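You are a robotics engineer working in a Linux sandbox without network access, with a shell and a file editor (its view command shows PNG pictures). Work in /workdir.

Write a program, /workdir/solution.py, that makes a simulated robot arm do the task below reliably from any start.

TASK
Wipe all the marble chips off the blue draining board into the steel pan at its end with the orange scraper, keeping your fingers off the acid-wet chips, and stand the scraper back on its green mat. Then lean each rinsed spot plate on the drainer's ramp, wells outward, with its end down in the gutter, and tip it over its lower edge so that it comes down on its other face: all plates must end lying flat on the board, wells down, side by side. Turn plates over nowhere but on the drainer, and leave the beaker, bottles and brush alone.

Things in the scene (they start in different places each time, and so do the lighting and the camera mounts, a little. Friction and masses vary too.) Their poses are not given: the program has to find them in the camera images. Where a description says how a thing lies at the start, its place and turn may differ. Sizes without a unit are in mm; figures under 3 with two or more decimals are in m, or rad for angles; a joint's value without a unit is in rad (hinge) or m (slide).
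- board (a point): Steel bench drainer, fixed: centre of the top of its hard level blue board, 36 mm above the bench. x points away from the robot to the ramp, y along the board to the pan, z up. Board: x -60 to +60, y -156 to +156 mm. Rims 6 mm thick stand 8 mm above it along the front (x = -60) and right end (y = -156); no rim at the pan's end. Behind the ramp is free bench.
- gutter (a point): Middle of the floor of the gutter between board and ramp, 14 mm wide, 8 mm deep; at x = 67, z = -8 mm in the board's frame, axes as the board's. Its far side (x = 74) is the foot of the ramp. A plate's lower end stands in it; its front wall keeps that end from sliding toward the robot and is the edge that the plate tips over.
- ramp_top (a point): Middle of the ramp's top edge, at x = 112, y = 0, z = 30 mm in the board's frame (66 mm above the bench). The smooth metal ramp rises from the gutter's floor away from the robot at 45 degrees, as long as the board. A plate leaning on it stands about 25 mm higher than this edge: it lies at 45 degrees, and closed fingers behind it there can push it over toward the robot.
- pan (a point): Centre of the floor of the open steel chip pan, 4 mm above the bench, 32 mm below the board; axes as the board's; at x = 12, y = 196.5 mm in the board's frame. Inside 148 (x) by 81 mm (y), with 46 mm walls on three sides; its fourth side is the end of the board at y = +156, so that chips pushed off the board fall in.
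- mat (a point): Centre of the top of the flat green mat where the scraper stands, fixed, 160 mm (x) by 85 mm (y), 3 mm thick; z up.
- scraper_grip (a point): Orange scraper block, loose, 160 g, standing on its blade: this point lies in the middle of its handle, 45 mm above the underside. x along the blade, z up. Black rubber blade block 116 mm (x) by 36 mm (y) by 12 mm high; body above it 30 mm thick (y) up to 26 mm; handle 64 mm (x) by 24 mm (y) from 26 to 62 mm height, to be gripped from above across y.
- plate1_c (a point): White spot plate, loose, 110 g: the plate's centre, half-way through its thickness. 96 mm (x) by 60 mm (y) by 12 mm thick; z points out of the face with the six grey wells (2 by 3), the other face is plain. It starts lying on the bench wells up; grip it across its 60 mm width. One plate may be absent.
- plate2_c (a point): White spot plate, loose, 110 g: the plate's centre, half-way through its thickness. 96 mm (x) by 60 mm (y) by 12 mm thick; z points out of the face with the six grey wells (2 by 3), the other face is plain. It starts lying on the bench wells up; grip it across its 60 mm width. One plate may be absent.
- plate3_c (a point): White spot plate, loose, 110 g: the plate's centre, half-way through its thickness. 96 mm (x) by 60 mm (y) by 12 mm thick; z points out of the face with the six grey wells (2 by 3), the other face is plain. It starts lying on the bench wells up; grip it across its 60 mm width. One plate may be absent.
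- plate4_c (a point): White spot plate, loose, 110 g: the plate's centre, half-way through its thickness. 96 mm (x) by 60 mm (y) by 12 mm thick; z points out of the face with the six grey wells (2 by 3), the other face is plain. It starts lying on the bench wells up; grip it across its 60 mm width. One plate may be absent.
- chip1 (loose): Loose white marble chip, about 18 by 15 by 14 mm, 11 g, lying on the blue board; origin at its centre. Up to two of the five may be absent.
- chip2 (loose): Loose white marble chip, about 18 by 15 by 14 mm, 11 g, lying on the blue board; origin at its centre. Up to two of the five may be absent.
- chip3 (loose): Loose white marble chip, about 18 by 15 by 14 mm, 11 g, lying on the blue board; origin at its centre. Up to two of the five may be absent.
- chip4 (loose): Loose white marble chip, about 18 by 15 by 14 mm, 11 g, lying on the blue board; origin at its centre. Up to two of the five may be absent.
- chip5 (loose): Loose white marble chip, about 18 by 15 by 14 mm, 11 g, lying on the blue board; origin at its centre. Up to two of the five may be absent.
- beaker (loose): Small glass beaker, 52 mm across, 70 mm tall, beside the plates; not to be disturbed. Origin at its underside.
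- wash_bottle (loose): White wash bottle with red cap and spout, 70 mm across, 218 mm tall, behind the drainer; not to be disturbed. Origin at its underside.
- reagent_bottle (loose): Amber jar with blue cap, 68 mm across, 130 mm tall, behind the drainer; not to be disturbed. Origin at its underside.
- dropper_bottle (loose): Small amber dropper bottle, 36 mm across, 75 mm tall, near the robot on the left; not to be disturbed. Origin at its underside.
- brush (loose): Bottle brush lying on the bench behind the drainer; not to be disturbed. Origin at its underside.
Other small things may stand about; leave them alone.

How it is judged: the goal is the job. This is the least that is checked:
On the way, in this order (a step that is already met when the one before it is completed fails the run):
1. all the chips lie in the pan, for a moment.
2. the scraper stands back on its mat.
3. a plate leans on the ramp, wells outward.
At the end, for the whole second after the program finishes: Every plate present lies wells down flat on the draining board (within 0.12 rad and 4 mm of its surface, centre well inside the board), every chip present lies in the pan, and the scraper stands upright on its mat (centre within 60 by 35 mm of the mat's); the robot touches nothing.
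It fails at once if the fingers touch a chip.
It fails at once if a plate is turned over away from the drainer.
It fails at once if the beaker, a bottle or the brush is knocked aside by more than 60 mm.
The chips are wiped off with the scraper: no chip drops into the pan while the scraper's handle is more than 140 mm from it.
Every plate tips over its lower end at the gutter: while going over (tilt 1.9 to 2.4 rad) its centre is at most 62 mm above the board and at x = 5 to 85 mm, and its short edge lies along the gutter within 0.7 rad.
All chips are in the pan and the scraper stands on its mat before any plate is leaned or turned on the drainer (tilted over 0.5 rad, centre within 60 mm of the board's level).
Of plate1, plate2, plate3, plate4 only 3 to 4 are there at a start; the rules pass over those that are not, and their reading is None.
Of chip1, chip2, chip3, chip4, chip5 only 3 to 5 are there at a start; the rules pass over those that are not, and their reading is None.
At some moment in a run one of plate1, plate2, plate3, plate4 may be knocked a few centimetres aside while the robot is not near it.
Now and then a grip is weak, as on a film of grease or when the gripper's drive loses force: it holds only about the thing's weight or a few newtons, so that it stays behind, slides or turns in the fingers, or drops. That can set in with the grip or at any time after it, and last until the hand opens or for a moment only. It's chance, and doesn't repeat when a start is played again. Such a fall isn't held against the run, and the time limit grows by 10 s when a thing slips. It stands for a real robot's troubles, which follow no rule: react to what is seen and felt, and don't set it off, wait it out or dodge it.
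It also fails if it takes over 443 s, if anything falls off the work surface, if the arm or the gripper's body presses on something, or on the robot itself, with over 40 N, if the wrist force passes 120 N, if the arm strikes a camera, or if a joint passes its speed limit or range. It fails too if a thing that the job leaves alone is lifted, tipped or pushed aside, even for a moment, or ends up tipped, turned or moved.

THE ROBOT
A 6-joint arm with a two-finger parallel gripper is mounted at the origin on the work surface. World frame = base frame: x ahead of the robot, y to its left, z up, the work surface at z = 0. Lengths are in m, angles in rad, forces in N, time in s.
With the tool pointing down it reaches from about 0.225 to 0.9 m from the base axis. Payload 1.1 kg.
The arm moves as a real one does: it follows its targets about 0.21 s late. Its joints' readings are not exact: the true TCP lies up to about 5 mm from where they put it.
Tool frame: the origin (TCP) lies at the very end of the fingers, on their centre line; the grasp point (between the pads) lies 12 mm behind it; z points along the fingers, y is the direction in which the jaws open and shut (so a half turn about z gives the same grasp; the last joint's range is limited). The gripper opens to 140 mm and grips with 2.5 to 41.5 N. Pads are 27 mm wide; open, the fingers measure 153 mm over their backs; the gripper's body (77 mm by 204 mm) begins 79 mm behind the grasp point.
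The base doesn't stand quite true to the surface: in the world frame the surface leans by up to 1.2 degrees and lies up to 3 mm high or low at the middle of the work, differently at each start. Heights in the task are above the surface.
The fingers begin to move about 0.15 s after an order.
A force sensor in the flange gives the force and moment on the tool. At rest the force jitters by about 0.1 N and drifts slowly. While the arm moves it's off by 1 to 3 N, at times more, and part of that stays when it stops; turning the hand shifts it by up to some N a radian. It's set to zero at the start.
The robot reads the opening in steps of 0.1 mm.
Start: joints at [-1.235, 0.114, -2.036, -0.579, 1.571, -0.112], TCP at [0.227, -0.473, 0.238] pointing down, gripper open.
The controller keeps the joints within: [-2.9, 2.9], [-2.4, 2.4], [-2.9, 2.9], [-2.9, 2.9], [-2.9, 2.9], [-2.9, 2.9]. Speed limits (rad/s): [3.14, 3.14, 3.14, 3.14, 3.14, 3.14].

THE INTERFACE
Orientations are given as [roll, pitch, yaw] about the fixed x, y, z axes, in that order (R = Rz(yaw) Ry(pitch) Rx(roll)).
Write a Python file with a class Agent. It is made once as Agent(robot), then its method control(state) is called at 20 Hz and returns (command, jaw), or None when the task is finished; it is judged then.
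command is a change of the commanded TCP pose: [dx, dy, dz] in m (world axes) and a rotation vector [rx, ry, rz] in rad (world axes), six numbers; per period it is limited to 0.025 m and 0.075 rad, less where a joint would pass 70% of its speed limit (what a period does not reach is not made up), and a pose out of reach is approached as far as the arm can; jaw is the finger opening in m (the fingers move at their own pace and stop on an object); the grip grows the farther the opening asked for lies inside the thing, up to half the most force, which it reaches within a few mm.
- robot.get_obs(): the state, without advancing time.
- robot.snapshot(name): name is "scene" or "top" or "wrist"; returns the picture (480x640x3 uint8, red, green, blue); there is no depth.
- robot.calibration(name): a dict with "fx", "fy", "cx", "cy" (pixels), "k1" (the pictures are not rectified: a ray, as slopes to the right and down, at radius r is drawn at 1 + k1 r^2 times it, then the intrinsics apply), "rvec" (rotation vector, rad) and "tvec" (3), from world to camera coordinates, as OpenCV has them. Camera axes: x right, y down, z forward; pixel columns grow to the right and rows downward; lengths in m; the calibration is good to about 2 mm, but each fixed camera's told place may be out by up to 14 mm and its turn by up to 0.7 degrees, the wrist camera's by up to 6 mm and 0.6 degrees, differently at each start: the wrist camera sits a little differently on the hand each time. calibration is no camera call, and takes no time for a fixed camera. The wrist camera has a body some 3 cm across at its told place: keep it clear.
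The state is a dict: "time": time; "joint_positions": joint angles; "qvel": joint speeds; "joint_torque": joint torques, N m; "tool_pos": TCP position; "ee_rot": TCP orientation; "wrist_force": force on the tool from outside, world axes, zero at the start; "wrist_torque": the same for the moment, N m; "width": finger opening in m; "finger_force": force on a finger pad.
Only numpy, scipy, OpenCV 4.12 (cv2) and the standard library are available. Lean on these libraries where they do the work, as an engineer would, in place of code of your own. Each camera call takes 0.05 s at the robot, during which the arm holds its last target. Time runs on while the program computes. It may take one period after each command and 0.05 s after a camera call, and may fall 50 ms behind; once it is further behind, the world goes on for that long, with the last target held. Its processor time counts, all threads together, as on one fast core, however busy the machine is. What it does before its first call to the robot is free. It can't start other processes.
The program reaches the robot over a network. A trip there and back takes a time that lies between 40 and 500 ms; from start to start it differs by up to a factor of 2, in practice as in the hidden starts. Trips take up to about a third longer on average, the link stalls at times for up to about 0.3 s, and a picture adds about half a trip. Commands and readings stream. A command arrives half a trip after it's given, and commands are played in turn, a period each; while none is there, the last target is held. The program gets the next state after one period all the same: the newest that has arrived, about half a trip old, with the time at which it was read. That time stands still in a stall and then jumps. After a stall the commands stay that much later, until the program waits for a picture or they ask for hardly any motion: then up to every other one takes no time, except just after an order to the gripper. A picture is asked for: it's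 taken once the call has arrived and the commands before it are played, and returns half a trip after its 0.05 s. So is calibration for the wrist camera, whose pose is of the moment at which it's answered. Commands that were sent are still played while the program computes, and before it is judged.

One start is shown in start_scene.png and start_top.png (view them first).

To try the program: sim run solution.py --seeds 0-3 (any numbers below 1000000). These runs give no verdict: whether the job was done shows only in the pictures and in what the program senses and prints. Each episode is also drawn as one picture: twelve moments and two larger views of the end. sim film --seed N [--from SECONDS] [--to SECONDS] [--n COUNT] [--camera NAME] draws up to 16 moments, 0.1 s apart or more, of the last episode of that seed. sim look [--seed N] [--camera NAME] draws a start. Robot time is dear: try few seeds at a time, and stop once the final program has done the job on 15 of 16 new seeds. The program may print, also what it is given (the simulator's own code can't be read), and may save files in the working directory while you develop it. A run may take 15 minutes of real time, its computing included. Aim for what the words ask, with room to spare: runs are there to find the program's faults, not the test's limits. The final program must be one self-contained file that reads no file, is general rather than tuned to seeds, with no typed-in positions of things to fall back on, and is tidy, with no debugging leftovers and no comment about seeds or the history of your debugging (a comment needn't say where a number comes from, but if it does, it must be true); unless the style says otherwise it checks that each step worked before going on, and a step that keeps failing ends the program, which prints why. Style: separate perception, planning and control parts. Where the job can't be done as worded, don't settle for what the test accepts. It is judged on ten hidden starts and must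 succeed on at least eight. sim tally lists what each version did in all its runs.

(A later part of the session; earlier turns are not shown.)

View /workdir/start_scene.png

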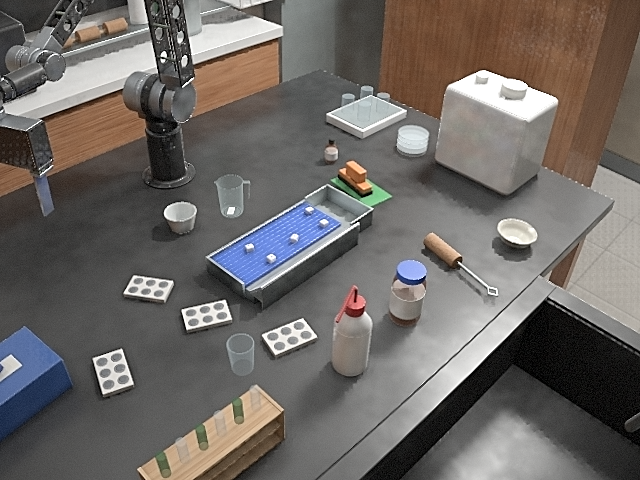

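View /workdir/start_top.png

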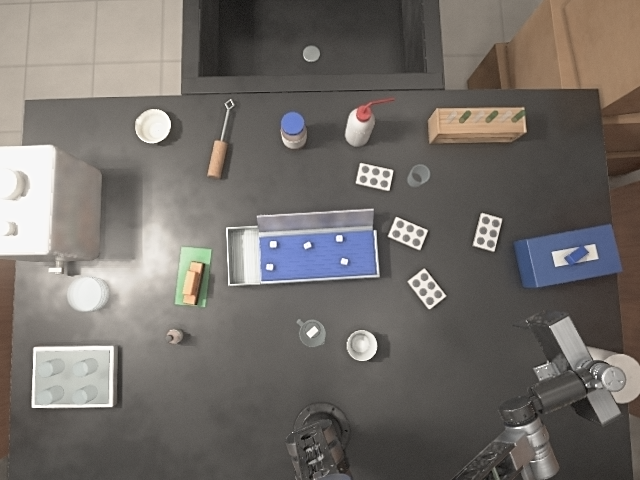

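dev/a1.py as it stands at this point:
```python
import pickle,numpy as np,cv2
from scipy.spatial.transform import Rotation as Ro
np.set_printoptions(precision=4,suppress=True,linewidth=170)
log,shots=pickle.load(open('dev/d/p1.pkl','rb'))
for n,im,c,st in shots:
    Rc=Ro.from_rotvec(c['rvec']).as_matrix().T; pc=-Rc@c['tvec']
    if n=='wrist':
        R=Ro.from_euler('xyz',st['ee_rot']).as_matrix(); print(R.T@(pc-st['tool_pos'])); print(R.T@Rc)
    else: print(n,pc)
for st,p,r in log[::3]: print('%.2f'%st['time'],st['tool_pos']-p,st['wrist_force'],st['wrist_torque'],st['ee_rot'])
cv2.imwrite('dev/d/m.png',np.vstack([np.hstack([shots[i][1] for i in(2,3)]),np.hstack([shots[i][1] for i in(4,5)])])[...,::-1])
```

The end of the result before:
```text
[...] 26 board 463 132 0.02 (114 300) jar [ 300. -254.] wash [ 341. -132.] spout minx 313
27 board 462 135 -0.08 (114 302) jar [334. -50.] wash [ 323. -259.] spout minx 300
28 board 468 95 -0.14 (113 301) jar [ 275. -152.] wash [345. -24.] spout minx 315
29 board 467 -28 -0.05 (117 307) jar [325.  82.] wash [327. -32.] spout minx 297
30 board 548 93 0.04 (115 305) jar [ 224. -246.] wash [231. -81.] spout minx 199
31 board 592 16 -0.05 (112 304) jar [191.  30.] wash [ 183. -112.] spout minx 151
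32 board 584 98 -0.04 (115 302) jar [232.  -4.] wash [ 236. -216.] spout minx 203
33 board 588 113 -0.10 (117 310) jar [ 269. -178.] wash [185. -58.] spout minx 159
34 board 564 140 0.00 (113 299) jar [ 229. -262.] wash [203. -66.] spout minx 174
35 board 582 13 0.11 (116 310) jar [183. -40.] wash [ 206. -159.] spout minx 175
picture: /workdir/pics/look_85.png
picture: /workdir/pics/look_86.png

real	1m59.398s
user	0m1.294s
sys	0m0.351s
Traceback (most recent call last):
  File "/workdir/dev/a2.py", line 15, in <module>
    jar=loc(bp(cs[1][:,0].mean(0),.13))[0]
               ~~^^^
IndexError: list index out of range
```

```bash
cd /workdir; cat > dev/p2.py <<'E'
import numpy as np, cv2, pickle
from scipy.spatial.transform import Rotation as Ro
np.set_printoptions(precision=4,suppress=True,linewidth=160)
def rot(yaw,tilt=0): return Ro.from_euler('xyz',[np.pi,-tilt,yaw])
def bp(c,uv,z):
    R=Ro.from_rotvec(c['rvec']).as_matrix();C=-R.T@c['tvec']
    uv=np.atleast_2d(uv).astype(float); d=(uv-[c['cx'],c['cy']])/c['fx']; d=d*(1-c['k1']*(d**2).sum(1,keepdims=True)); d=np.c_[d,np.ones(len(d))]@R
    return (C+d*((z-C[2])/d[:,2:]))[:,:2]
class Agent:
    def __init__(s,robot):
        s.r=robot; s.st=robot.get_obs(); s.jaw=.14
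        s.p=np.array(s.st['tool_pos']); s.R=Ro.from_euler('xyz',s.st['ee_rot']); s.g=s.run(); s.log=[]; s.shots=[]
    def control(s,st):
        s.st=st; c=next(s.g,None); s.log.append((st,s.p.copy(),s.R.as_rotvec()))
        if c is None: pickle.dump((s.log,s.shots),open('dev/d/p2_%d.pkl'%(s.shots[0][2]['fx']*100),'wb'))
        return c
    def move(s,p,R,v=.25,w=20):
        p0=s.p.copy(); d=np.array(p)-p0; r=(R*s.R.inv()).as_rotvec(); n=int(20*max(1.5*np.linalg.norm(d)/v,1.5*np.linalg.norm(r)/1.2,.8)); a0=0
        for i in range(1,n+1):
            u=i/n; a=u*u*(3-2*u); s.p=s.p+d*(a-a0); s.R=Ro.from_rotvec(r*(a-a0))*s.R
            yield np.r_[d*(a-a0),r*(a-a0)],s.jaw
            a0=a
        for i in range(w): yield np.zeros(6),s.jaw
    def shot(s,n):
        im=s.r.snapshot(n); c=s.r.calibration(n); st=s.r.get_obs(); s.shots.append((n,im,c,st))
        print(n,st['time'],np.array(st['tool_pos'])-s.p,np.array(st['joint_positions']),np.array(st['wrist_force']))
        return im,c
    def touch(s):
        f0=s.st['wrist_force'][2]
        for i in range(140):
            if s.st['wrist_force'][2]-f0>4: break
            s.p[2]-=.0003; yield np.r_[0,0,-.0003,0,0,0],s.jaw
        for i in range(16): yield np.zeros(6),s.jaw
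        print('touch',s.st['time'],s.p,s.st['tool_pos'],s.st['wrist_force'][2]-f0)
    def run(s):
        im,c=s.shot('top'); s.shot('scene')
        h=cv2.cvtColor(im,cv2.COLOR_RGB2HSV)
        m=cv2.inRange(h,(105,90,90),(125,255,255)); m[:,480:]=0
        cs=sorted(cv2.findContours(m,0,1)[0],key=cv2.contourArea)[::-1]
        (cx,cy),(a,b),an=cv2.minAreaRect((bp(c,cs[0][:,0],.036)*1000).astype('f4'))
        if a>b: an+=90
        an=np.radians((an+90)%180-90); B=np.array([cx,cy,36])/1000; Q=Ro.from_euler('z',an)
        g=cv2.inRange(h,(45,70,70),(80,255,255)); cs=sorted(cv2.findContours(g,0,1)[0],key=cv2.contourArea)[::-1]
        mat=bp(c,cs[0][:,0].mean(0),0)[0]
        W=lambda *p:B+Q.apply(p)
        print(B,an,mat)
        yield from s.move([.42,-.3,.24],rot(-.6)); s.shot('wrist')
        yield from s.move([.52,-.26,.24],rot(0)); s.shot('wrist')
        yield from s.move(W(0,.0,.2),rot(an-1.5)); s.shot('wrist')
        yield from s.move(W(-.03,0,.2),rot(an)); s.shot('wrist')
        yield from s.move(W(0,0,.2),rot(an+1.5)); s.shot('wrist')
        yield from s.move(W(-.06,0,.13),rot(an,.7)); s.shot('wrist')
        yield from s.move(W(.0,0,.22),rot(an,.45)); s.shot('wrist')
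        yield from s.move(W(.13,-.1,.24),rot(an)); s.shot('wrist')
        yield from s.move(W(-.0,0,.2),rot(an),w=0)
        yield from s.move(W(-.02,0,.08),rot(an)); s.shot('wrist')
        yield from s.move(W(-.02,.14,.12),rot(an)); s.shot('wrist')
        yield from s.move([mat[0]-.03,mat[1],.17],rot(0)); s.shot('wrist')
        yield from s.move([mat[0],mat[1],.10],rot(0)); s.shot('wrist')
        yield from s.move(W(-.09,0,.12),rot(an),w=0); s.jaw=0.0
        yield from s.move(W(-.10,0,-.016),rot(an)); s.shot('wrist'); s.shot('scene')
        yield from s.touch()
        yield from s.move(W(-.10,0,.05),rot(an))
E
sim run dev/p2.py --seeds 33; sim run dev/p2.py --seeds 27; ls dev/d
```

```text
seed 33: ran (52.13 s)
  peaks (forces smoothed over 0.04 s; joint_speed as a share of its limit): {'wrist_N': 46.67, 'joint_speed': 0.48}
  printed:
    top 0.325 [-0. -0.  0.] [-1.235   0.1138 -2.0357 -0.5778  1.5708 -0.112 ] [-0.0098 -0.1192 -0.1621]
    scene 0.7917 [ 0. -0.  0.] [-1.235   0.1138 -2.0357 -0.5777  1.5708 -0.112 ] [-0.0696 -0.0335 -0.0731]
    [0.5547 0.1339 0.036 ] -0.06370534327773095 [0.4884 0.4474]
    wrist 4.1333 [ 0.0001 -0.0002  0.0002] [-0.7344  0.0923 -2.0554 -0.5778  1.5708 -0.1344] [-1.2695 -0.8101 -0.4694]
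    wrist 6.775 [ 0.0001 -0.0002  0.0002] [-0.5651  0.2305 -1.8871 -0.5475  1.5712 -0.5651] [-1.0122 -2.1852 -0.8204]
    wrist 10.8917 [ 0.0001 -0.0002  0.0001] [ 0.1339  0.2135 -1.921  -0.5635  1.5699  1.6976] [ 0.0016  0.0219 -0.0716]
    wrist 14.5083 [ 0.0001 -0.0002  0.0001] [ 0.1446  0.1534 -1.9966 -0.58    1.5705  0.2083] [-0.0021 -2.0923 -0.4426]
    wrist 18.1167 [ 0.0001 -0.0002  0.0001] [ 0.1332  0.2132 -1.9216 -0.5644  1.5717 -1.3031] [-0.0203 -2.7759 -0.4161]
    wrist 21.9 [ 0.0001 -0.0002  0.0002] [ 0.2461  0.5117 -2.5334 -2.1513  1.3728  0.24  ] [-2.4908 -1.5312 -2.0863]
    wrist 24.4583 [ 0.0001 -0.0002  0.0001] [ 0.176   0.162  -2.2217 -1.2525  1.4671  0.2165] [-2.493  -1.7904 -1.2662]
    wrist 27.1917 [ 0.0001 -0.0002  0.0001] [-0.0487  0.3958 -1.5506 -0.3765  1.5707  0.015 ] [-0.9965 -1.3811  0.1028]
    wrist 30.7833 [ 0.0001 -0.0002  0.0002] [ 0.1408  0.3826 -2.1046 -0.9172  1.5706  0.2045] [-0.5075 -1.9095 -0.1232]
    wrist 33.425 [ 0.0001 -0.0002  0.0001] [ 0.3716  0.4067 -1.9085 -0.7452  1.5704  0.4353] [-0.8265 -2.071  -0.5457]
    wrist 36.35 [ 0.0001 -0.0002  0.0002] [ 0.6814  0.4418 -1.803  -0.6746  1.5702  0.6814] [-0.4165 -2.5335  0.0801]
    wrist 38.95 [ 0.0001 -0.0002  0.0002] [ 0.6527  0.5909 -1.789  -0.8098  1.5702  0.6527] [-0.799  -1.8797  0.8059]
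    wrist 43.3667 [ 0.0001 -0.0002  0.0002] [ 0.1753  0.5358 -2.352  -1.3178  1.5705  0.239 ] [-0.6143 -1.8722 -0.0954]
    scene 43.825 [ 0.0001 -0.0002  0.0002] [ 0.1753  0.5358 -2.352  -1.3178  1.5705  0.239 ] [-0.4555 -1.9581 -0.1901]
    touch 48.7333 [ 0.4549  0.1403 -0.0046] [ 0.4551  0.1402 -0.0015] 41.23783566289331
seed 33 drawn, picture: /workdir/pics/film_2_33.png
1 run
seed 27: ran (54.89 s)
  peaks (forces smoothed over 0.04 s; joint_speed as a share of its limit): {'wrist_N': 56.77, 'joint_speed': 0.59}
  printed:
    top 0.4083 [-0.  0. -0.] [-1.235   0.1145 -2.037  -0.5778  1.5708 -0.112 ] [-0.0677  0.0525 -0.1437]
    scene 0.975 [-0.  0. -0.] [-1.235   0.1145 -2.037  -0.5778  1.5708 -0.112 ] [ 0.0585 -0.103  -0.2127]
    [0.433  0.1506 0.036 ] -0.038850060824021426 [0.5336 0.459 ]
    wrist 4.475 [ 0.0002 -0.0007  0.0011] [-0.7349  0.0915 -2.0544 -0.5778  1.5708 -0.1349] [-0.5589  2.3924 -0.0725]
    wrist 7.25 [ 0.0002 -0.0007  0.0011] [-0.5661  0.2296 -1.8862 -0.5475  1.5721 -0.5661] [-1.1785  4.2588  0.0214]
    wrist 11.7083 [ 0.0002 -0.0007  0.0011] [ 0.206  -0.0335 -2.1951 -0.59    1.5681  1.7449] [-1.39   -1.2849 -0.3018]
    wrist 15.4833 [ 0.0002 -0.0007  0.0011] [ 0.2221 -0.1021 -2.259  -0.5887  1.5697  0.261 ] [-0.3076  4.3628 -0.4582]
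    wrist 19.2833 [ 0.0002 -0.0007  0.0011] [ 0.2033 -0.0345 -2.197  -0.5929  1.5733 -1.2578] [-6.287   4.6917  0.0671]
    wrist 23.225 [ 0.0002 -0.0007  0.0011] [ 0.4006  0.5197 -2.8128 -2.4156  1.2919  0.3445] [-0.4368  3.9787  2.0514]
    wrist 25.9833 [-0.     -0.0007  0.0006] [ 0.2739 -0.0851 -2.4817 -1.2605  1.4351  0.2828] [-0.5908  4.82    1.7446]
    wrist 28.875 [-0.     -0.0007  0.0006] [-0.0245  0.1432 -1.8878 -0.4642  1.5704  0.0143] [-1.0603  4.583   0.0037]
    wrist 32.6167 [-0.     -0.0007  0.0006] [ 0.2166  0.1934 -2.4033 -1.0297  1.5694  0.2555] [-1.4913  3.9104  0.6573]
    wrist 35.4 [-0.     -0.0007  0.0006] [ 0.4926  0.2236 -2.1841 -0.8402  1.5684  0.5314] [-0.6397  4.1096 -0.3279]
    wrist 38.4583 [-0.     -0.0007  0.0006] [ 0.6531  0.5158 -1.6795 -0.6276  1.5681  0.6531] [-0.9591  3.8314  0.0355]
    wrist 41.225 [-0.     -0.0007  0.0006] [ 0.6271  0.658  -1.6584 -0.7488  1.5681  0.6271] [-1.0784  4.6917  0.7685]
    wrist 46.15 [-0.0001 -0.0007  0.0006] [ 0.2729  0.4788 -2.6464 -1.5581  1.5693  0.3117] [-1.3951  3.6899  0.1146]
    scene 46.7167 [-0.     -0.0007  0.0006] [ 0.2729  0.4788 -2.6463 -1.5581  1.5693  0.3117] [-1.3427  3.6585  0.0871]
    touch 51.3833 [ 0.3331  0.1545 -0.0034] [0.3331 0.1538 0.0005] 52.86128971729153
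seed 27 drawn, picture: /workdir/pics/film_3_27.png
1 run
m.png
m0.png
m1.png
p1.pkl
p1_0.png
p1_1.png
p1_2.png
p1_3.png
p1_4.png
p1_5.png
p2_44226.pkl
```

```bash
cd /workdir; mv dev/d/p2_44226.pkl dev/d/p2_27.pkl; cat > dev/a3.py <<'E'
import pickle,numpy as np,cv2
from scipy.spatial.transform import Rotation as Ro
from scipy.optimize import least_squares
np.set_printoptions(precision=4,suppress=True,linewidth=170)
log,shots=pickle.load(open('dev/d/p2_27.pkl','rb'))
ims=[s[1] for s in shots[2:]]
cv2.imwrite('dev/d/m0.png',np.vstack([np.hstack(ims[r*3:r*3+3]) for r in range(2)])[...,::-1])
cv2.imwrite('dev/d/m1.png',np.vstack([np.hstack(ims[r*3:r*3+3]) for r in range(2,4)])[...,::-1])
for n,im,c,st in shots[:3]:
    print(c)
    Rc=Ro.from_rotvec(c['rvec']).as_matrix().T; pc=-Rc@c['tvec']
    if n=='wrist':
        R=Ro.from_euler('xyz',st['ee_rot']).as_matrix(); print(R.T@(pc-st['tool_pos'])); print(R.T@Rc)
q=np.array([l[0]['joint_positions'] for l in log]);P=np.array([l[0]['tool_pos'] for l in log]);Z=Ro.from_euler('xyz',[l[0]['ee_rot'] for l in log]).apply([0,0,1])
# linear fit of link vectors
def ry(a): return Ro.from_euler('y',a)
R1=Ro.from_euler('z',q[:,0]);A=[]
for Rr in(R1,R1*ry(q[:,1]),R1*ry(q[:,1]-q[:,2]),R1*ry(q[:,1]-q[:,2]+q[:,3])):
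    M=Rr.as_matrix(); A+= [M[:,:,0],M[:,:,2]]
A+=[R1.as_matrix()[:,:,1],Z]
A=np.stack(A,-1).reshape(-1,10);x=np.linalg.lstsq(A,P.ravel(),rcond=None)[0];print(x,np.abs(A@x-P.ravel()).max())
for st,p,r in log[-75:-25]: print('%.2f'%st['time'],st['tool_pos'][2],p[2],st['wrist_force'])
E
python3 dev/a3.py
```

View /workdir/dev/d/m0.png

View /workdir/dev/d/m1.png

View /workdir/pics/film_2_33.png

```text
{'fx': 442.26065701941405, 'fy': 442.26065701941405, 'cx': 314.3616955101541, 'cy': 236.8652396328935, 'k1': -0.035181945641779094, 'rvec': array([ 2.1892, -2.1373,  0.1302]), 'tvec': array([0.0189, 0.5256, 1.1774])}
{'fx': 593.9319559164635, 'fy': 593.9319559164635, 'cx': 312.18901947196264, 'cy': 244.64281094045327, 'k1': -0.16237436730342494, 'rvec': array([ 2.089 ,  0.9204, -0.406 ]), 'tvec': array([-0.3791, -0.1834,  1.6645])}
{'fx': 432.74833282669874, 'fy': 432.74833282669874, 'cx': 319.12305096056895, 'cy': 232.54075049609472, 'k1': 0.014814375577334393, 'rvec': array([-1.3979,  2.6506,  0.3581]), 'tvec': array([-0.0308,  0.4622,  0.5567])}
[ 0.0769  0.0206 -0.1731]
[[-0.0003 -0.9636 -0.2674]
 [ 1.      0.0001 -0.0015]
 [ 0.0015 -0.2674  0.9636]]
[-0.      0.2455  0.      0.4368 -0.      0.3802  0.      0.1538  0.0587  0.233 ] 8.049116928532385e-16
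49.51 0.007209317360024406 0.002900000000000012 [-1.1055  4.1704  0.027 ]
49.57 0.006858104000565173 0.002600000000000012 [-1.3222  3.8563 -0.0395]
49.62 0.006554826467793163 0.002300000000000012 [-1.1659  4.3043 -0.1049]
49.67 0.006254125863701299 0.002000000000000012 [-1.3945  4.1981  0.364 ]
49.68 0.006154855546367299 0.0017000000000000123 [-1.3538  4.3338  0.2208]
49.77 0.005645866328631642 0.0014000000000000123 [-1.0451  4.1759  0.384 ]
49.82 0.0053405895847739235 0.0011000000000000124 [-0.964   4.4448  0.4238]
49.87 0.005042608978204615 0.0008000000000000125 [-0.935   4.2099  0.6249]
49.92 0.004734989701655484 0.0005000000000000126 [-0.7097  4.181   0.6194]
49.95 0.004540566175576329 0.0002000000000000126 [-0.8716  4.0476  0.5772]
50.02 0.004130276401978909 -9.999999999998736e-05 [-1.0244  4.457   0.4768]
50.07 0.0038193709900752396 -0.00039999999999998733 [-1.0876  4.1446  0.6115]
50.12 0.003527206817694143 -0.0006999999999999873 [-1.1414  4.0625  0.5971]
50.17 0.0032282040181086605 -0.0009999999999999872 [-1.4159  3.7878  0.5381]
50.21 0.0030025878865651435 -0.0012999999999999871 [-0.969   4.2764  0.4481]
50.27 0.0026805542934653943 -0.001599999999999987 [-0.8233  4.0415  0.6424]
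50.31 0.0024347958112807405 -0.001899999999999987 [-1.2301  4.039   0.7813]
50.37 0.0020949317713629505 -0.002199999999999987 [-1.2019  4.4623  1.0152]
50.42 0.0017935085147565526 -0.002499999999999987 [-1.2403  4.4971  0.6273]
50.46 0.0015452145659736322 -0.002799999999999987 [-1.3286  4.6043  0.9301]
50.52 0.001200542931585974 -0.003099999999999987 [-1.4145  4.2952  1.0241]
50.57 0.0009021698231600709 -0.003399999999999987 [-1.4046  4.1453  1.1197]
50.61 0.0007291067046511657 -0.003399999999999987 [-4.086   3.2977  7.2539]
50.67 0.0006838293092027437 -0.003399999999999987 [-8.3146  1.9524 14.8011]
50.72 0.0006592967624145379 -0.003399999999999987 [-9.4807  1.618  17.8779]
50.75 0.000650463752648921 -0.003399999999999987 [-10.3975   1.1135  20.5416]
50.81 0.00062622129240625 -0.003399999999999987 [-12.0659   0.5121  25.5389]
50.85 0.0006182078603847868 -0.003399999999999987 [-13.3463   0.2378  29.1666]
50.90 0.0006060013638604523 -0.003399999999999987 [-14.6494  -0.2361  33.2262]
50.97 0.0005875097208350288 -0.003399999999999987 [-16.5832  -0.8923  38.8183]
51.01 0.000572865408951722 -0.003399999999999987 [-17.9561  -0.9216  42.143 ]
51.07 0.000560854675182982 -0.003399999999999987 [-19.2516  -1.5507  46.7672]
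51.11 0.0005557074747059836 -0.003399999999999987 [-20.1426  -1.8113  49.1923]
51.15 0.000550460961629435 -0.003399999999999987 [-20.5359  -1.962   50.6032]
51.21 0.0005473384889874682 -0.003399999999999987 [-20.9367  -1.9378  51.9111]
51.26 0.0005407476796262488 -0.003399999999999987 [-21.2034  -2.0406  52.4046]
51.31 0.0005405180323187677 -0.003399999999999987 [-21.3052  -2.0488  52.8008]
51.36 0.0005417980191120084 -0.003399999999999987 [-21.3799  -2.1321  52.6608]
51.38 0.0005462874922067418 -0.002395996093749987 [-21.5159  -2.249   52.9919]
51.44 0.0005422986110527293 0.00044140625000001254 [-21.3944  -2.2768  53.0421]
51.52 0.0005421035303363846 0.004850292968750012 [-21.685   -2.0802  53.1086]
51.56 0.0005428188989844828 0.01056875000000001 [-21.3125  -1.993   53.1815]
51.62 0.0005417940825532767 0.01733486328125001 [-21.5505  -2.1726  53.3619]
51.67 0.0005414724439889787 0.02488671875000001 [-21.6244  -2.2079  53.0816]
51.72 0.0005469421430969942 0.03296240234375001 [-21.5322  -2.2877  53.213 ]
51.75 0.0005427818877149476 0.0413 [-21.3701  -2.2592  53.3236]
51.81 0.0005414413906349464 0.049637597656250004 [-21.528   -2.09    53.3303]
51.87 0.0005409987085536003 0.057713281250000005 [-21.4236  -2.2435  53.1979]
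51.92 0.0005576007178861205 0.06526513671875 [-19.7334  -1.5348  47.9306]
51.97 0.0006323159889680911 0.07203125 [-9.1004  1.9254 26.8783]
```

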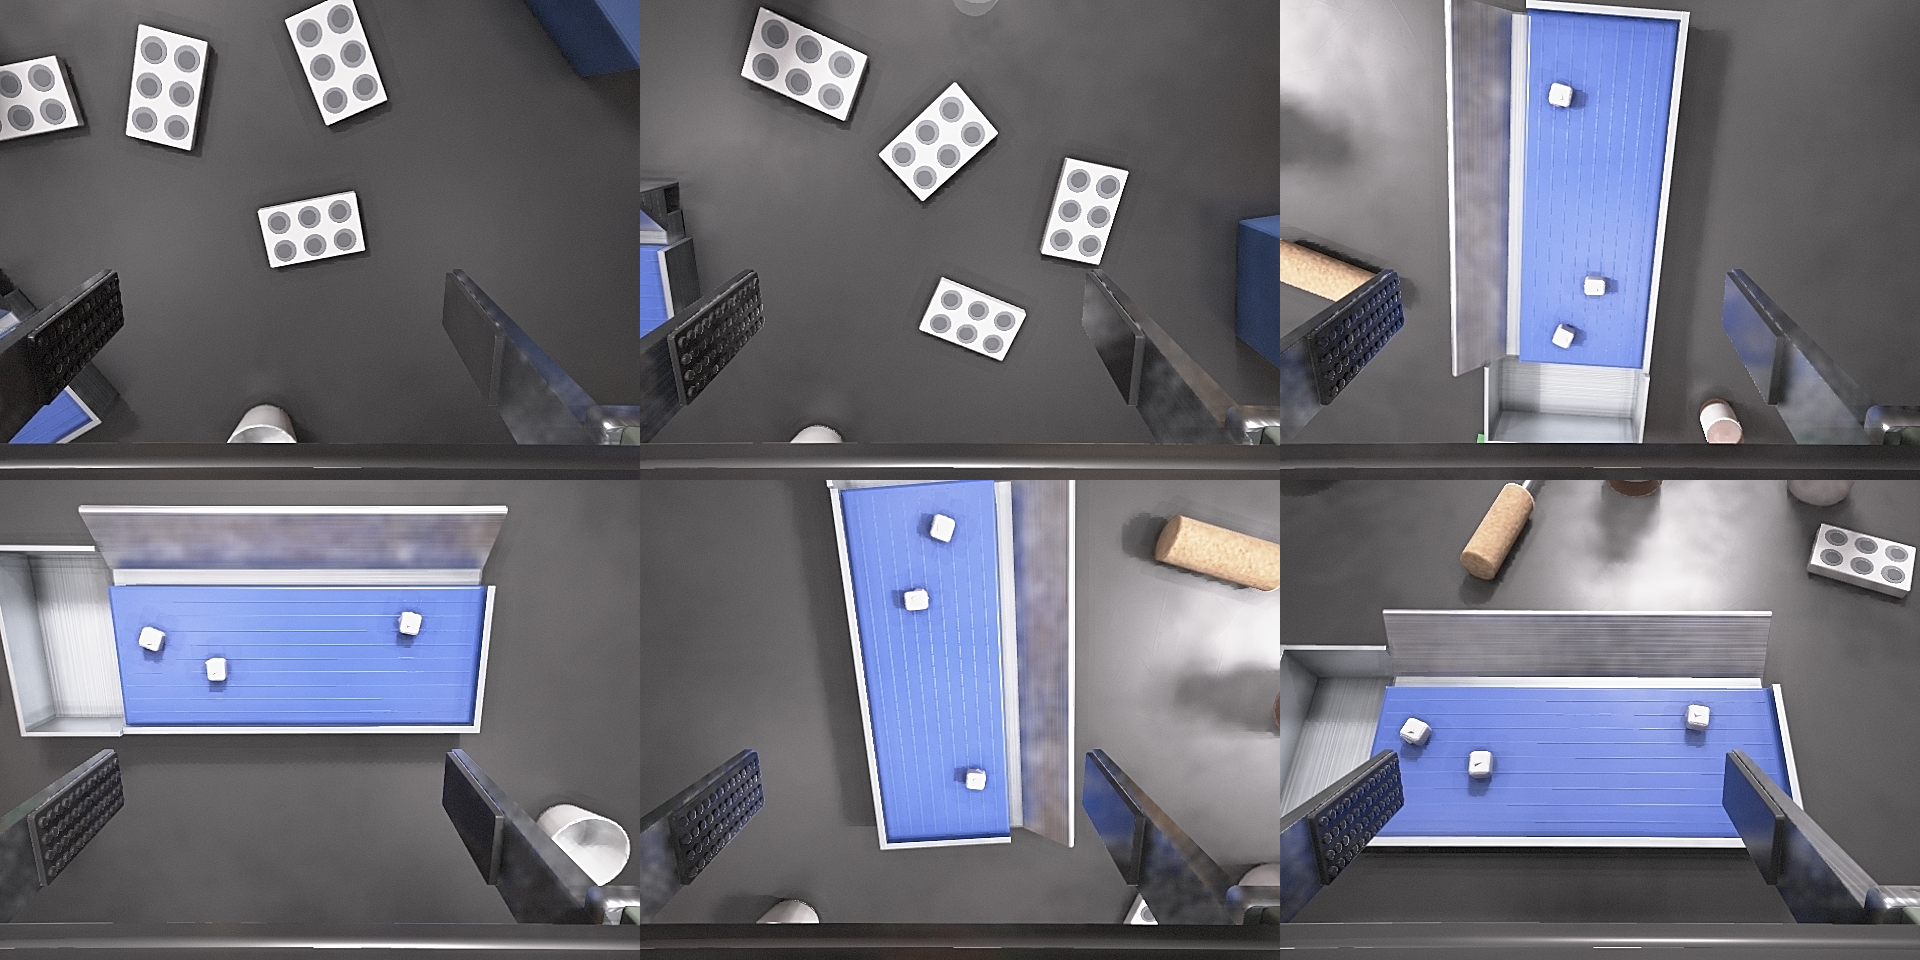

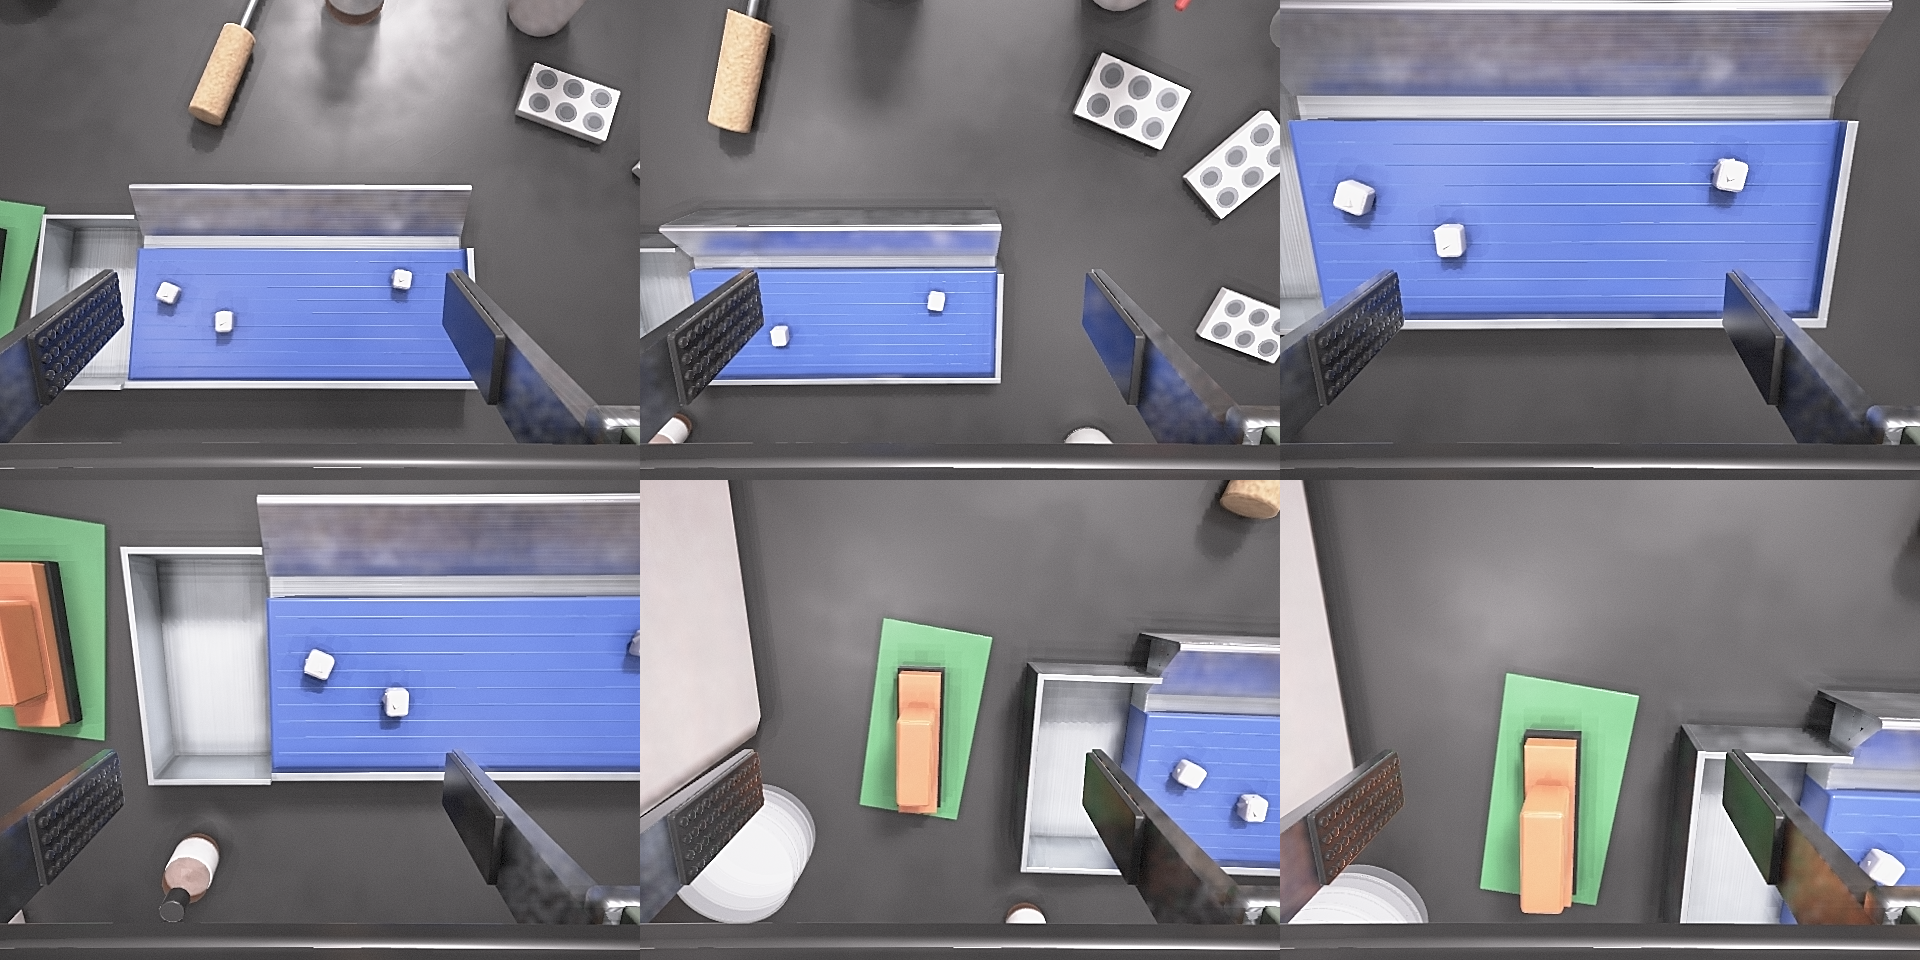

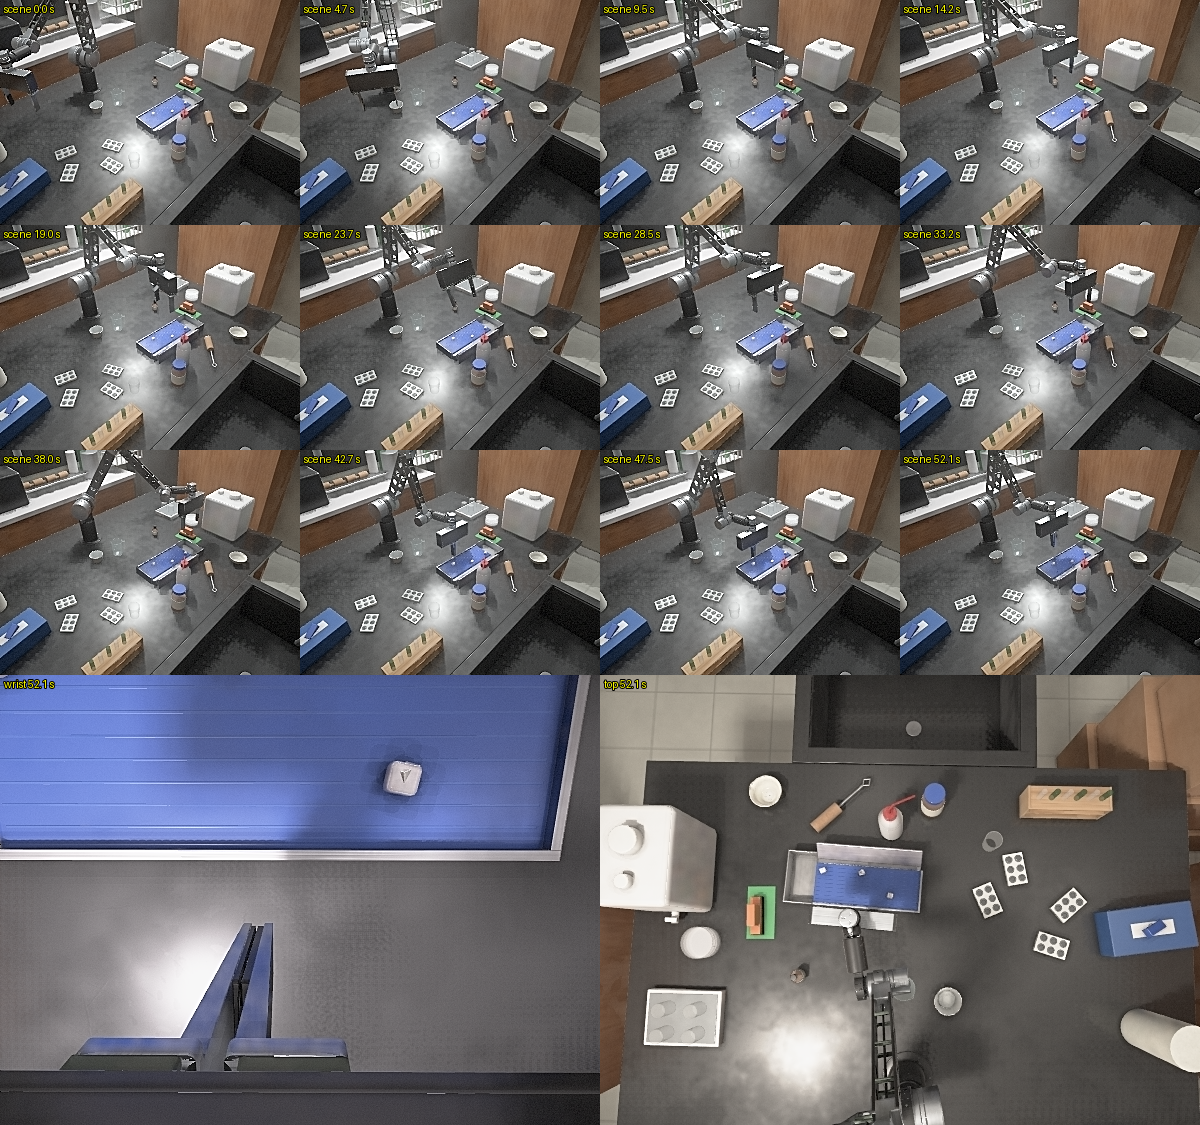

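```bash
cd /workdir; cat > dev/a4.py <<'E'
import pickle,numpy as np,cv2,sys
from scipy.spatial.transform import Rotation as Ro
from scipy.optimize import least_squares
np.set_printoptions(precision=2,suppress=True,linewidth=170)
log,shots=pickle.load(open('dev/d/p2_27.pkl','rb'))
def T(p,R):
    M=np.eye(4);M[:3,:3]=R;M[:3,3]=p;return M
def X(v): return T(v[:3],Ro.from_rotvec(v[3:6]).as_matrix())
V=[]
for n,im,c,st in shots[2:]:
    if n!='wrist':continue
    H=T(st['tool_pos'],Ro.from_euler('xyz',st['ee_rot']).as_matrix()); C=np.linalg.inv(T(c['tvec'],Ro.from_rotvec(c['rvec']).as_matrix())); V.append((im,H)); M0=np.linalg.inv(H)@C; K=c
def proj(C,P):
    q=(P-C[:3,3])@C[:3,:3]; q=q[:,:2]/q[:,2:]; return q*(1+K['k1']*(q**2).sum(1,keepdims=True))*K['fx']+[K['cx'],K['cy']]
def seg(a,b,n,k): return np.linspace(a,b,k)/1000,np.tile(n,(k,1))
S=[seg((60,-145,0),(60,145,0),(1,0,0),30),seg((-60,-145,8),(-60,145,8),(-1,0,0),30),seg((-50,156,0),(50,156,0),(0,1,0),15),seg((-50,-156,8),(50,-156,8),(0,-1,0),15)]
P=np.vstack([s[0] for s in S]);N=np.vstack([s[1] for s in S]);eid=np.repeat(range(4),[30,30,15,15])
Tg=np.cross([0,0,1],N)
def tf(M,P): return P@M[:3,:3].T+M[:3,3]
def trace(ch,C,Pw,Nw,Tw,r):
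    u=proj(C,Pw);t=proj(C,Pw+.001*Tw)-u;n=t[:,::-1]*[1,-1];n/=np.linalg.norm(n,axis=1,keepdims=True);n*=np.sign(((proj(C,Pw+.001*Nw)-u)*n).sum(1,keepdims=True))
    s=np.arange(-r,r+.1,.5);g=(u[:,None]+n[:,None]*s[:,None]).astype('f4');pr=cv2.remap(ch,g[...,0],g[...,1],1,borderValue=float('nan'))
    d=np.nan_to_num(pr[:,:-2]-pr[:,2:]);i=d[:,1:-1].argmax(1)+1;k=np.arange(len(u));a,b,c=d[k,i-1],d[k,i],d[k,i+1]
    o=s[i+1]+.25*(a-c)/np.minimum(a-2*b+c,-1e-6)
    return u+n*o[:,None],n,b
B0=T([.433,.1506,.036],Ro.from_euler('z',-.039).as_matrix())
def run(ids,x=np.zeros(12),chn=0,show=False):
  for r in(25,10,4):
    B=B0@X(x[6:]);obs=[]
    for i in ids:
        im=V[i][0].astype('f4');ch=cv2.GaussianBlur(im[...,2]-im[...,0] if chn==0 or r>4 else -im[...,0],(0,0),1)
        u,n,b=trace(ch,V[i][1]@M0@X(x[:6]),tf(B,P),N@B[:3,:3].T,Tg@B[:3,:3].T,r);ok=b>10;obs.append((i,ok,u,n))
    def res(x): return [((proj(V[i][1]@M0@X(x[:6]),tf(B0@X(x[6:]),P))-u)*n).sum(1)*ok for i,ok,u,n in obs]
    x=least_squares(lambda x:np.r_[np.concatenate(res(x)),x[:3]/.004,x[3:6]/.006],x,loss='soft_l1' if r>4 else 'cauchy',x_scale=.001).x
  B=B0@X(x[6:]); print(ids,'cam',x[:6]*1000,'board',x[6:]*1000,'touch z',tf(B,np.array([[-.1,0,-.036]]))[0]*1000)
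  if show:
    for (i,ok,u,n),e in zip(obs,res(x)): print(i,np.array([np.median(e[ok&(eid==k)]) if (ok&(eid==k)).any() else 0 for k in range(4)]),ok.sum())
  return x
x=run([2,3,4,5,6,7,8,9],show=True); run([2,3,4,5,6,7,8,9],chn=1,show=True)
for ids in([2,3,4],[2,3,4,5],[2,3,4,6],[2,4,5],[2,4,6],[2,3,4,8]): run(ids); run(ids,chn=1)
# rectified plate
C=V[1][1]@M0@X(x[:6]); gx,gy=np.meshgrid(np.arange(.3,.75,.0005),np.arange(-.45,0,.0005))
u=proj(C,np.c_[gx.ravel(),gy.ravel(),np.full(gx.size,.012)]).reshape(*gx.shape,2).astype('f4')
cv2.imwrite('dev/d/m.png',np.hstack([cv2.remap(V[1][0],u[...,0],u[...,1],2),cv2.resize(V[3][0][0:300,300:550],None,fx=3,fy=3,interpolation=2)])[...,::-1])
pickle.dump((V,M0@X(x[:6]),K),open('dev/d/cal.pkl','wb'))
E
python3 dev/a4.py
```

View /workdir/dev/d/m.png

```text
[2, 3, 4, 5, 6, 7, 8, 9] cam [-4.71 -1.56 -2.37 -5.21 -2.8   7.88] board [-6.31  3.5   0.72 11.71 -3.23 -8.47] touch z [327.08 159.51   0.4 ]
2 [ 0.33  0.4  -0.2   0.03] 90
3 [3.48 0.37 0.35 0.09] 90
4 [ 2.81  0.25 -0.05  0.15] 86
5 [ 0.01  0.05  0.1  -0.92] 75
6 [ 1.45  0.04  0.22 -0.3 ] 78
7 [-1.97 -0.12 -0.58  0.71] 76
8 [ 0.13 -0.17 -0.52 -0.23] 80
9 [ 3.54 -0.06  0.19  0.  ] 62
[2, 3, 4, 5, 6, 7, 8, 9] cam [-4.41 -1.2  -1.51 -4.08 -3.83  7.69] board [-6.23  3.51  0.66 11.44 -4.76 -8.75] touch z [327.22 159.53   0.19]
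2 [0.22 0.19 0.06 0.06] 90
3 [-1.25 -0.32  0.37  0.14] 90
4 [-0.54 -0.21  0.18  0.33] 86
5 [-0.08 -0.15  0.24 -0.49] 77
6 [-0.16 -0.19  0.31 -0.16] 81
7 [-5.22 -0.05 -0.67  0.36] 82
8 [-2.21 -0.37  0.02  0.51] 80
9 [ 3.52 -0.17  0.03  0.  ] 61
[2, 3, 4] cam [-4.04 -0.15 -0.04 -0.17 -3.71  0.62] board [ -6.46   3.36  -2.18  15.37 -10.51  -1.47] touch z [327.16 158.8   -3.22]
[2, 3, 4] cam [-5.15 -1.6  -0.38 -4.03 -1.37  0.96] board [-6.22  3.32 -0.76 14.56  0.95 -1.41] touch z [326.98 158.73  -0.66]
[2, 3, 4, 5] cam [-3.66  0.8  -1.87  0.42 -5.71 11.19] board [ -6.41   3.48   0.01  12.9  -10.41 -11.76] touch z [327.26 159.85  -1.02]
[2, 3, 4, 5] cam [-4.02 -1.15 -1.41 -4.09 -5.1  10.32] board [ -6.18   3.48   0.58  11.52  -5.54 -10.31] touch z [327.3  159.66   0.04]
[2, 3, 4, 6] cam [-2.69 -0.25 -1.97 -1.74 -7.63  6.22] board [-6.41  3.32 -0.26 16.47 -8.67 -8.15] touch z [327.18 159.46  -1.12]
[2, 3, 4, 6] cam [-3.84 -1.27 -1.29 -4.13 -5.3   7.9 ] board [-6.21  3.29  0.31 15.22 -2.73 -9.08] touch z [327.16 159.48   0.05]
[2, 4, 5] cam [-4.67  2.18 -1.6   3.59 -3.21 14.85] board [ -6.47   3.44  -0.5   15.34 -12.85 -14.52] touch z [327.3  160.17  -1.76]
[2, 4, 5] cam [-4.59 -1.18 -1.63 -4.34 -3.62 12.85] board [ -6.23   3.45   0.64  13.09  -7.61 -12.28] touch z [327.34 159.88  -0.11]
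[2, 4, 6] cam [-2.94  1.25 -1.98  1.59 -7.06  7.55] board [-6.44  3.34 -0.46 16.9  -3.03 -8.87] touch z [326.95 159.58  -0.75]
[2, 4, 6] cam [-3.68 -1.56 -1.38 -4.94 -5.75  8.2 ] board [-6.22  3.4   0.53 13.81 -7.75 -8.26] touch z [327.33 159.46  -0.23]
[2, 3, 4, 8] cam [-4.68 -2.52 -0.44 -5.93 -2.1  -0.61] board [-6.32  3.44 -1.35 13.41 -5.8   0.04] touch z [327.12 158.66  -1.92]
[2, 3, 4, 8] cam [-4.45 -1.93 -0.41 -4.86 -3.21  1.91] board [-6.24  3.28 -0.75 15.94  0.03 -4.2 ] touch z [327.01 159.01  -0.74]
```

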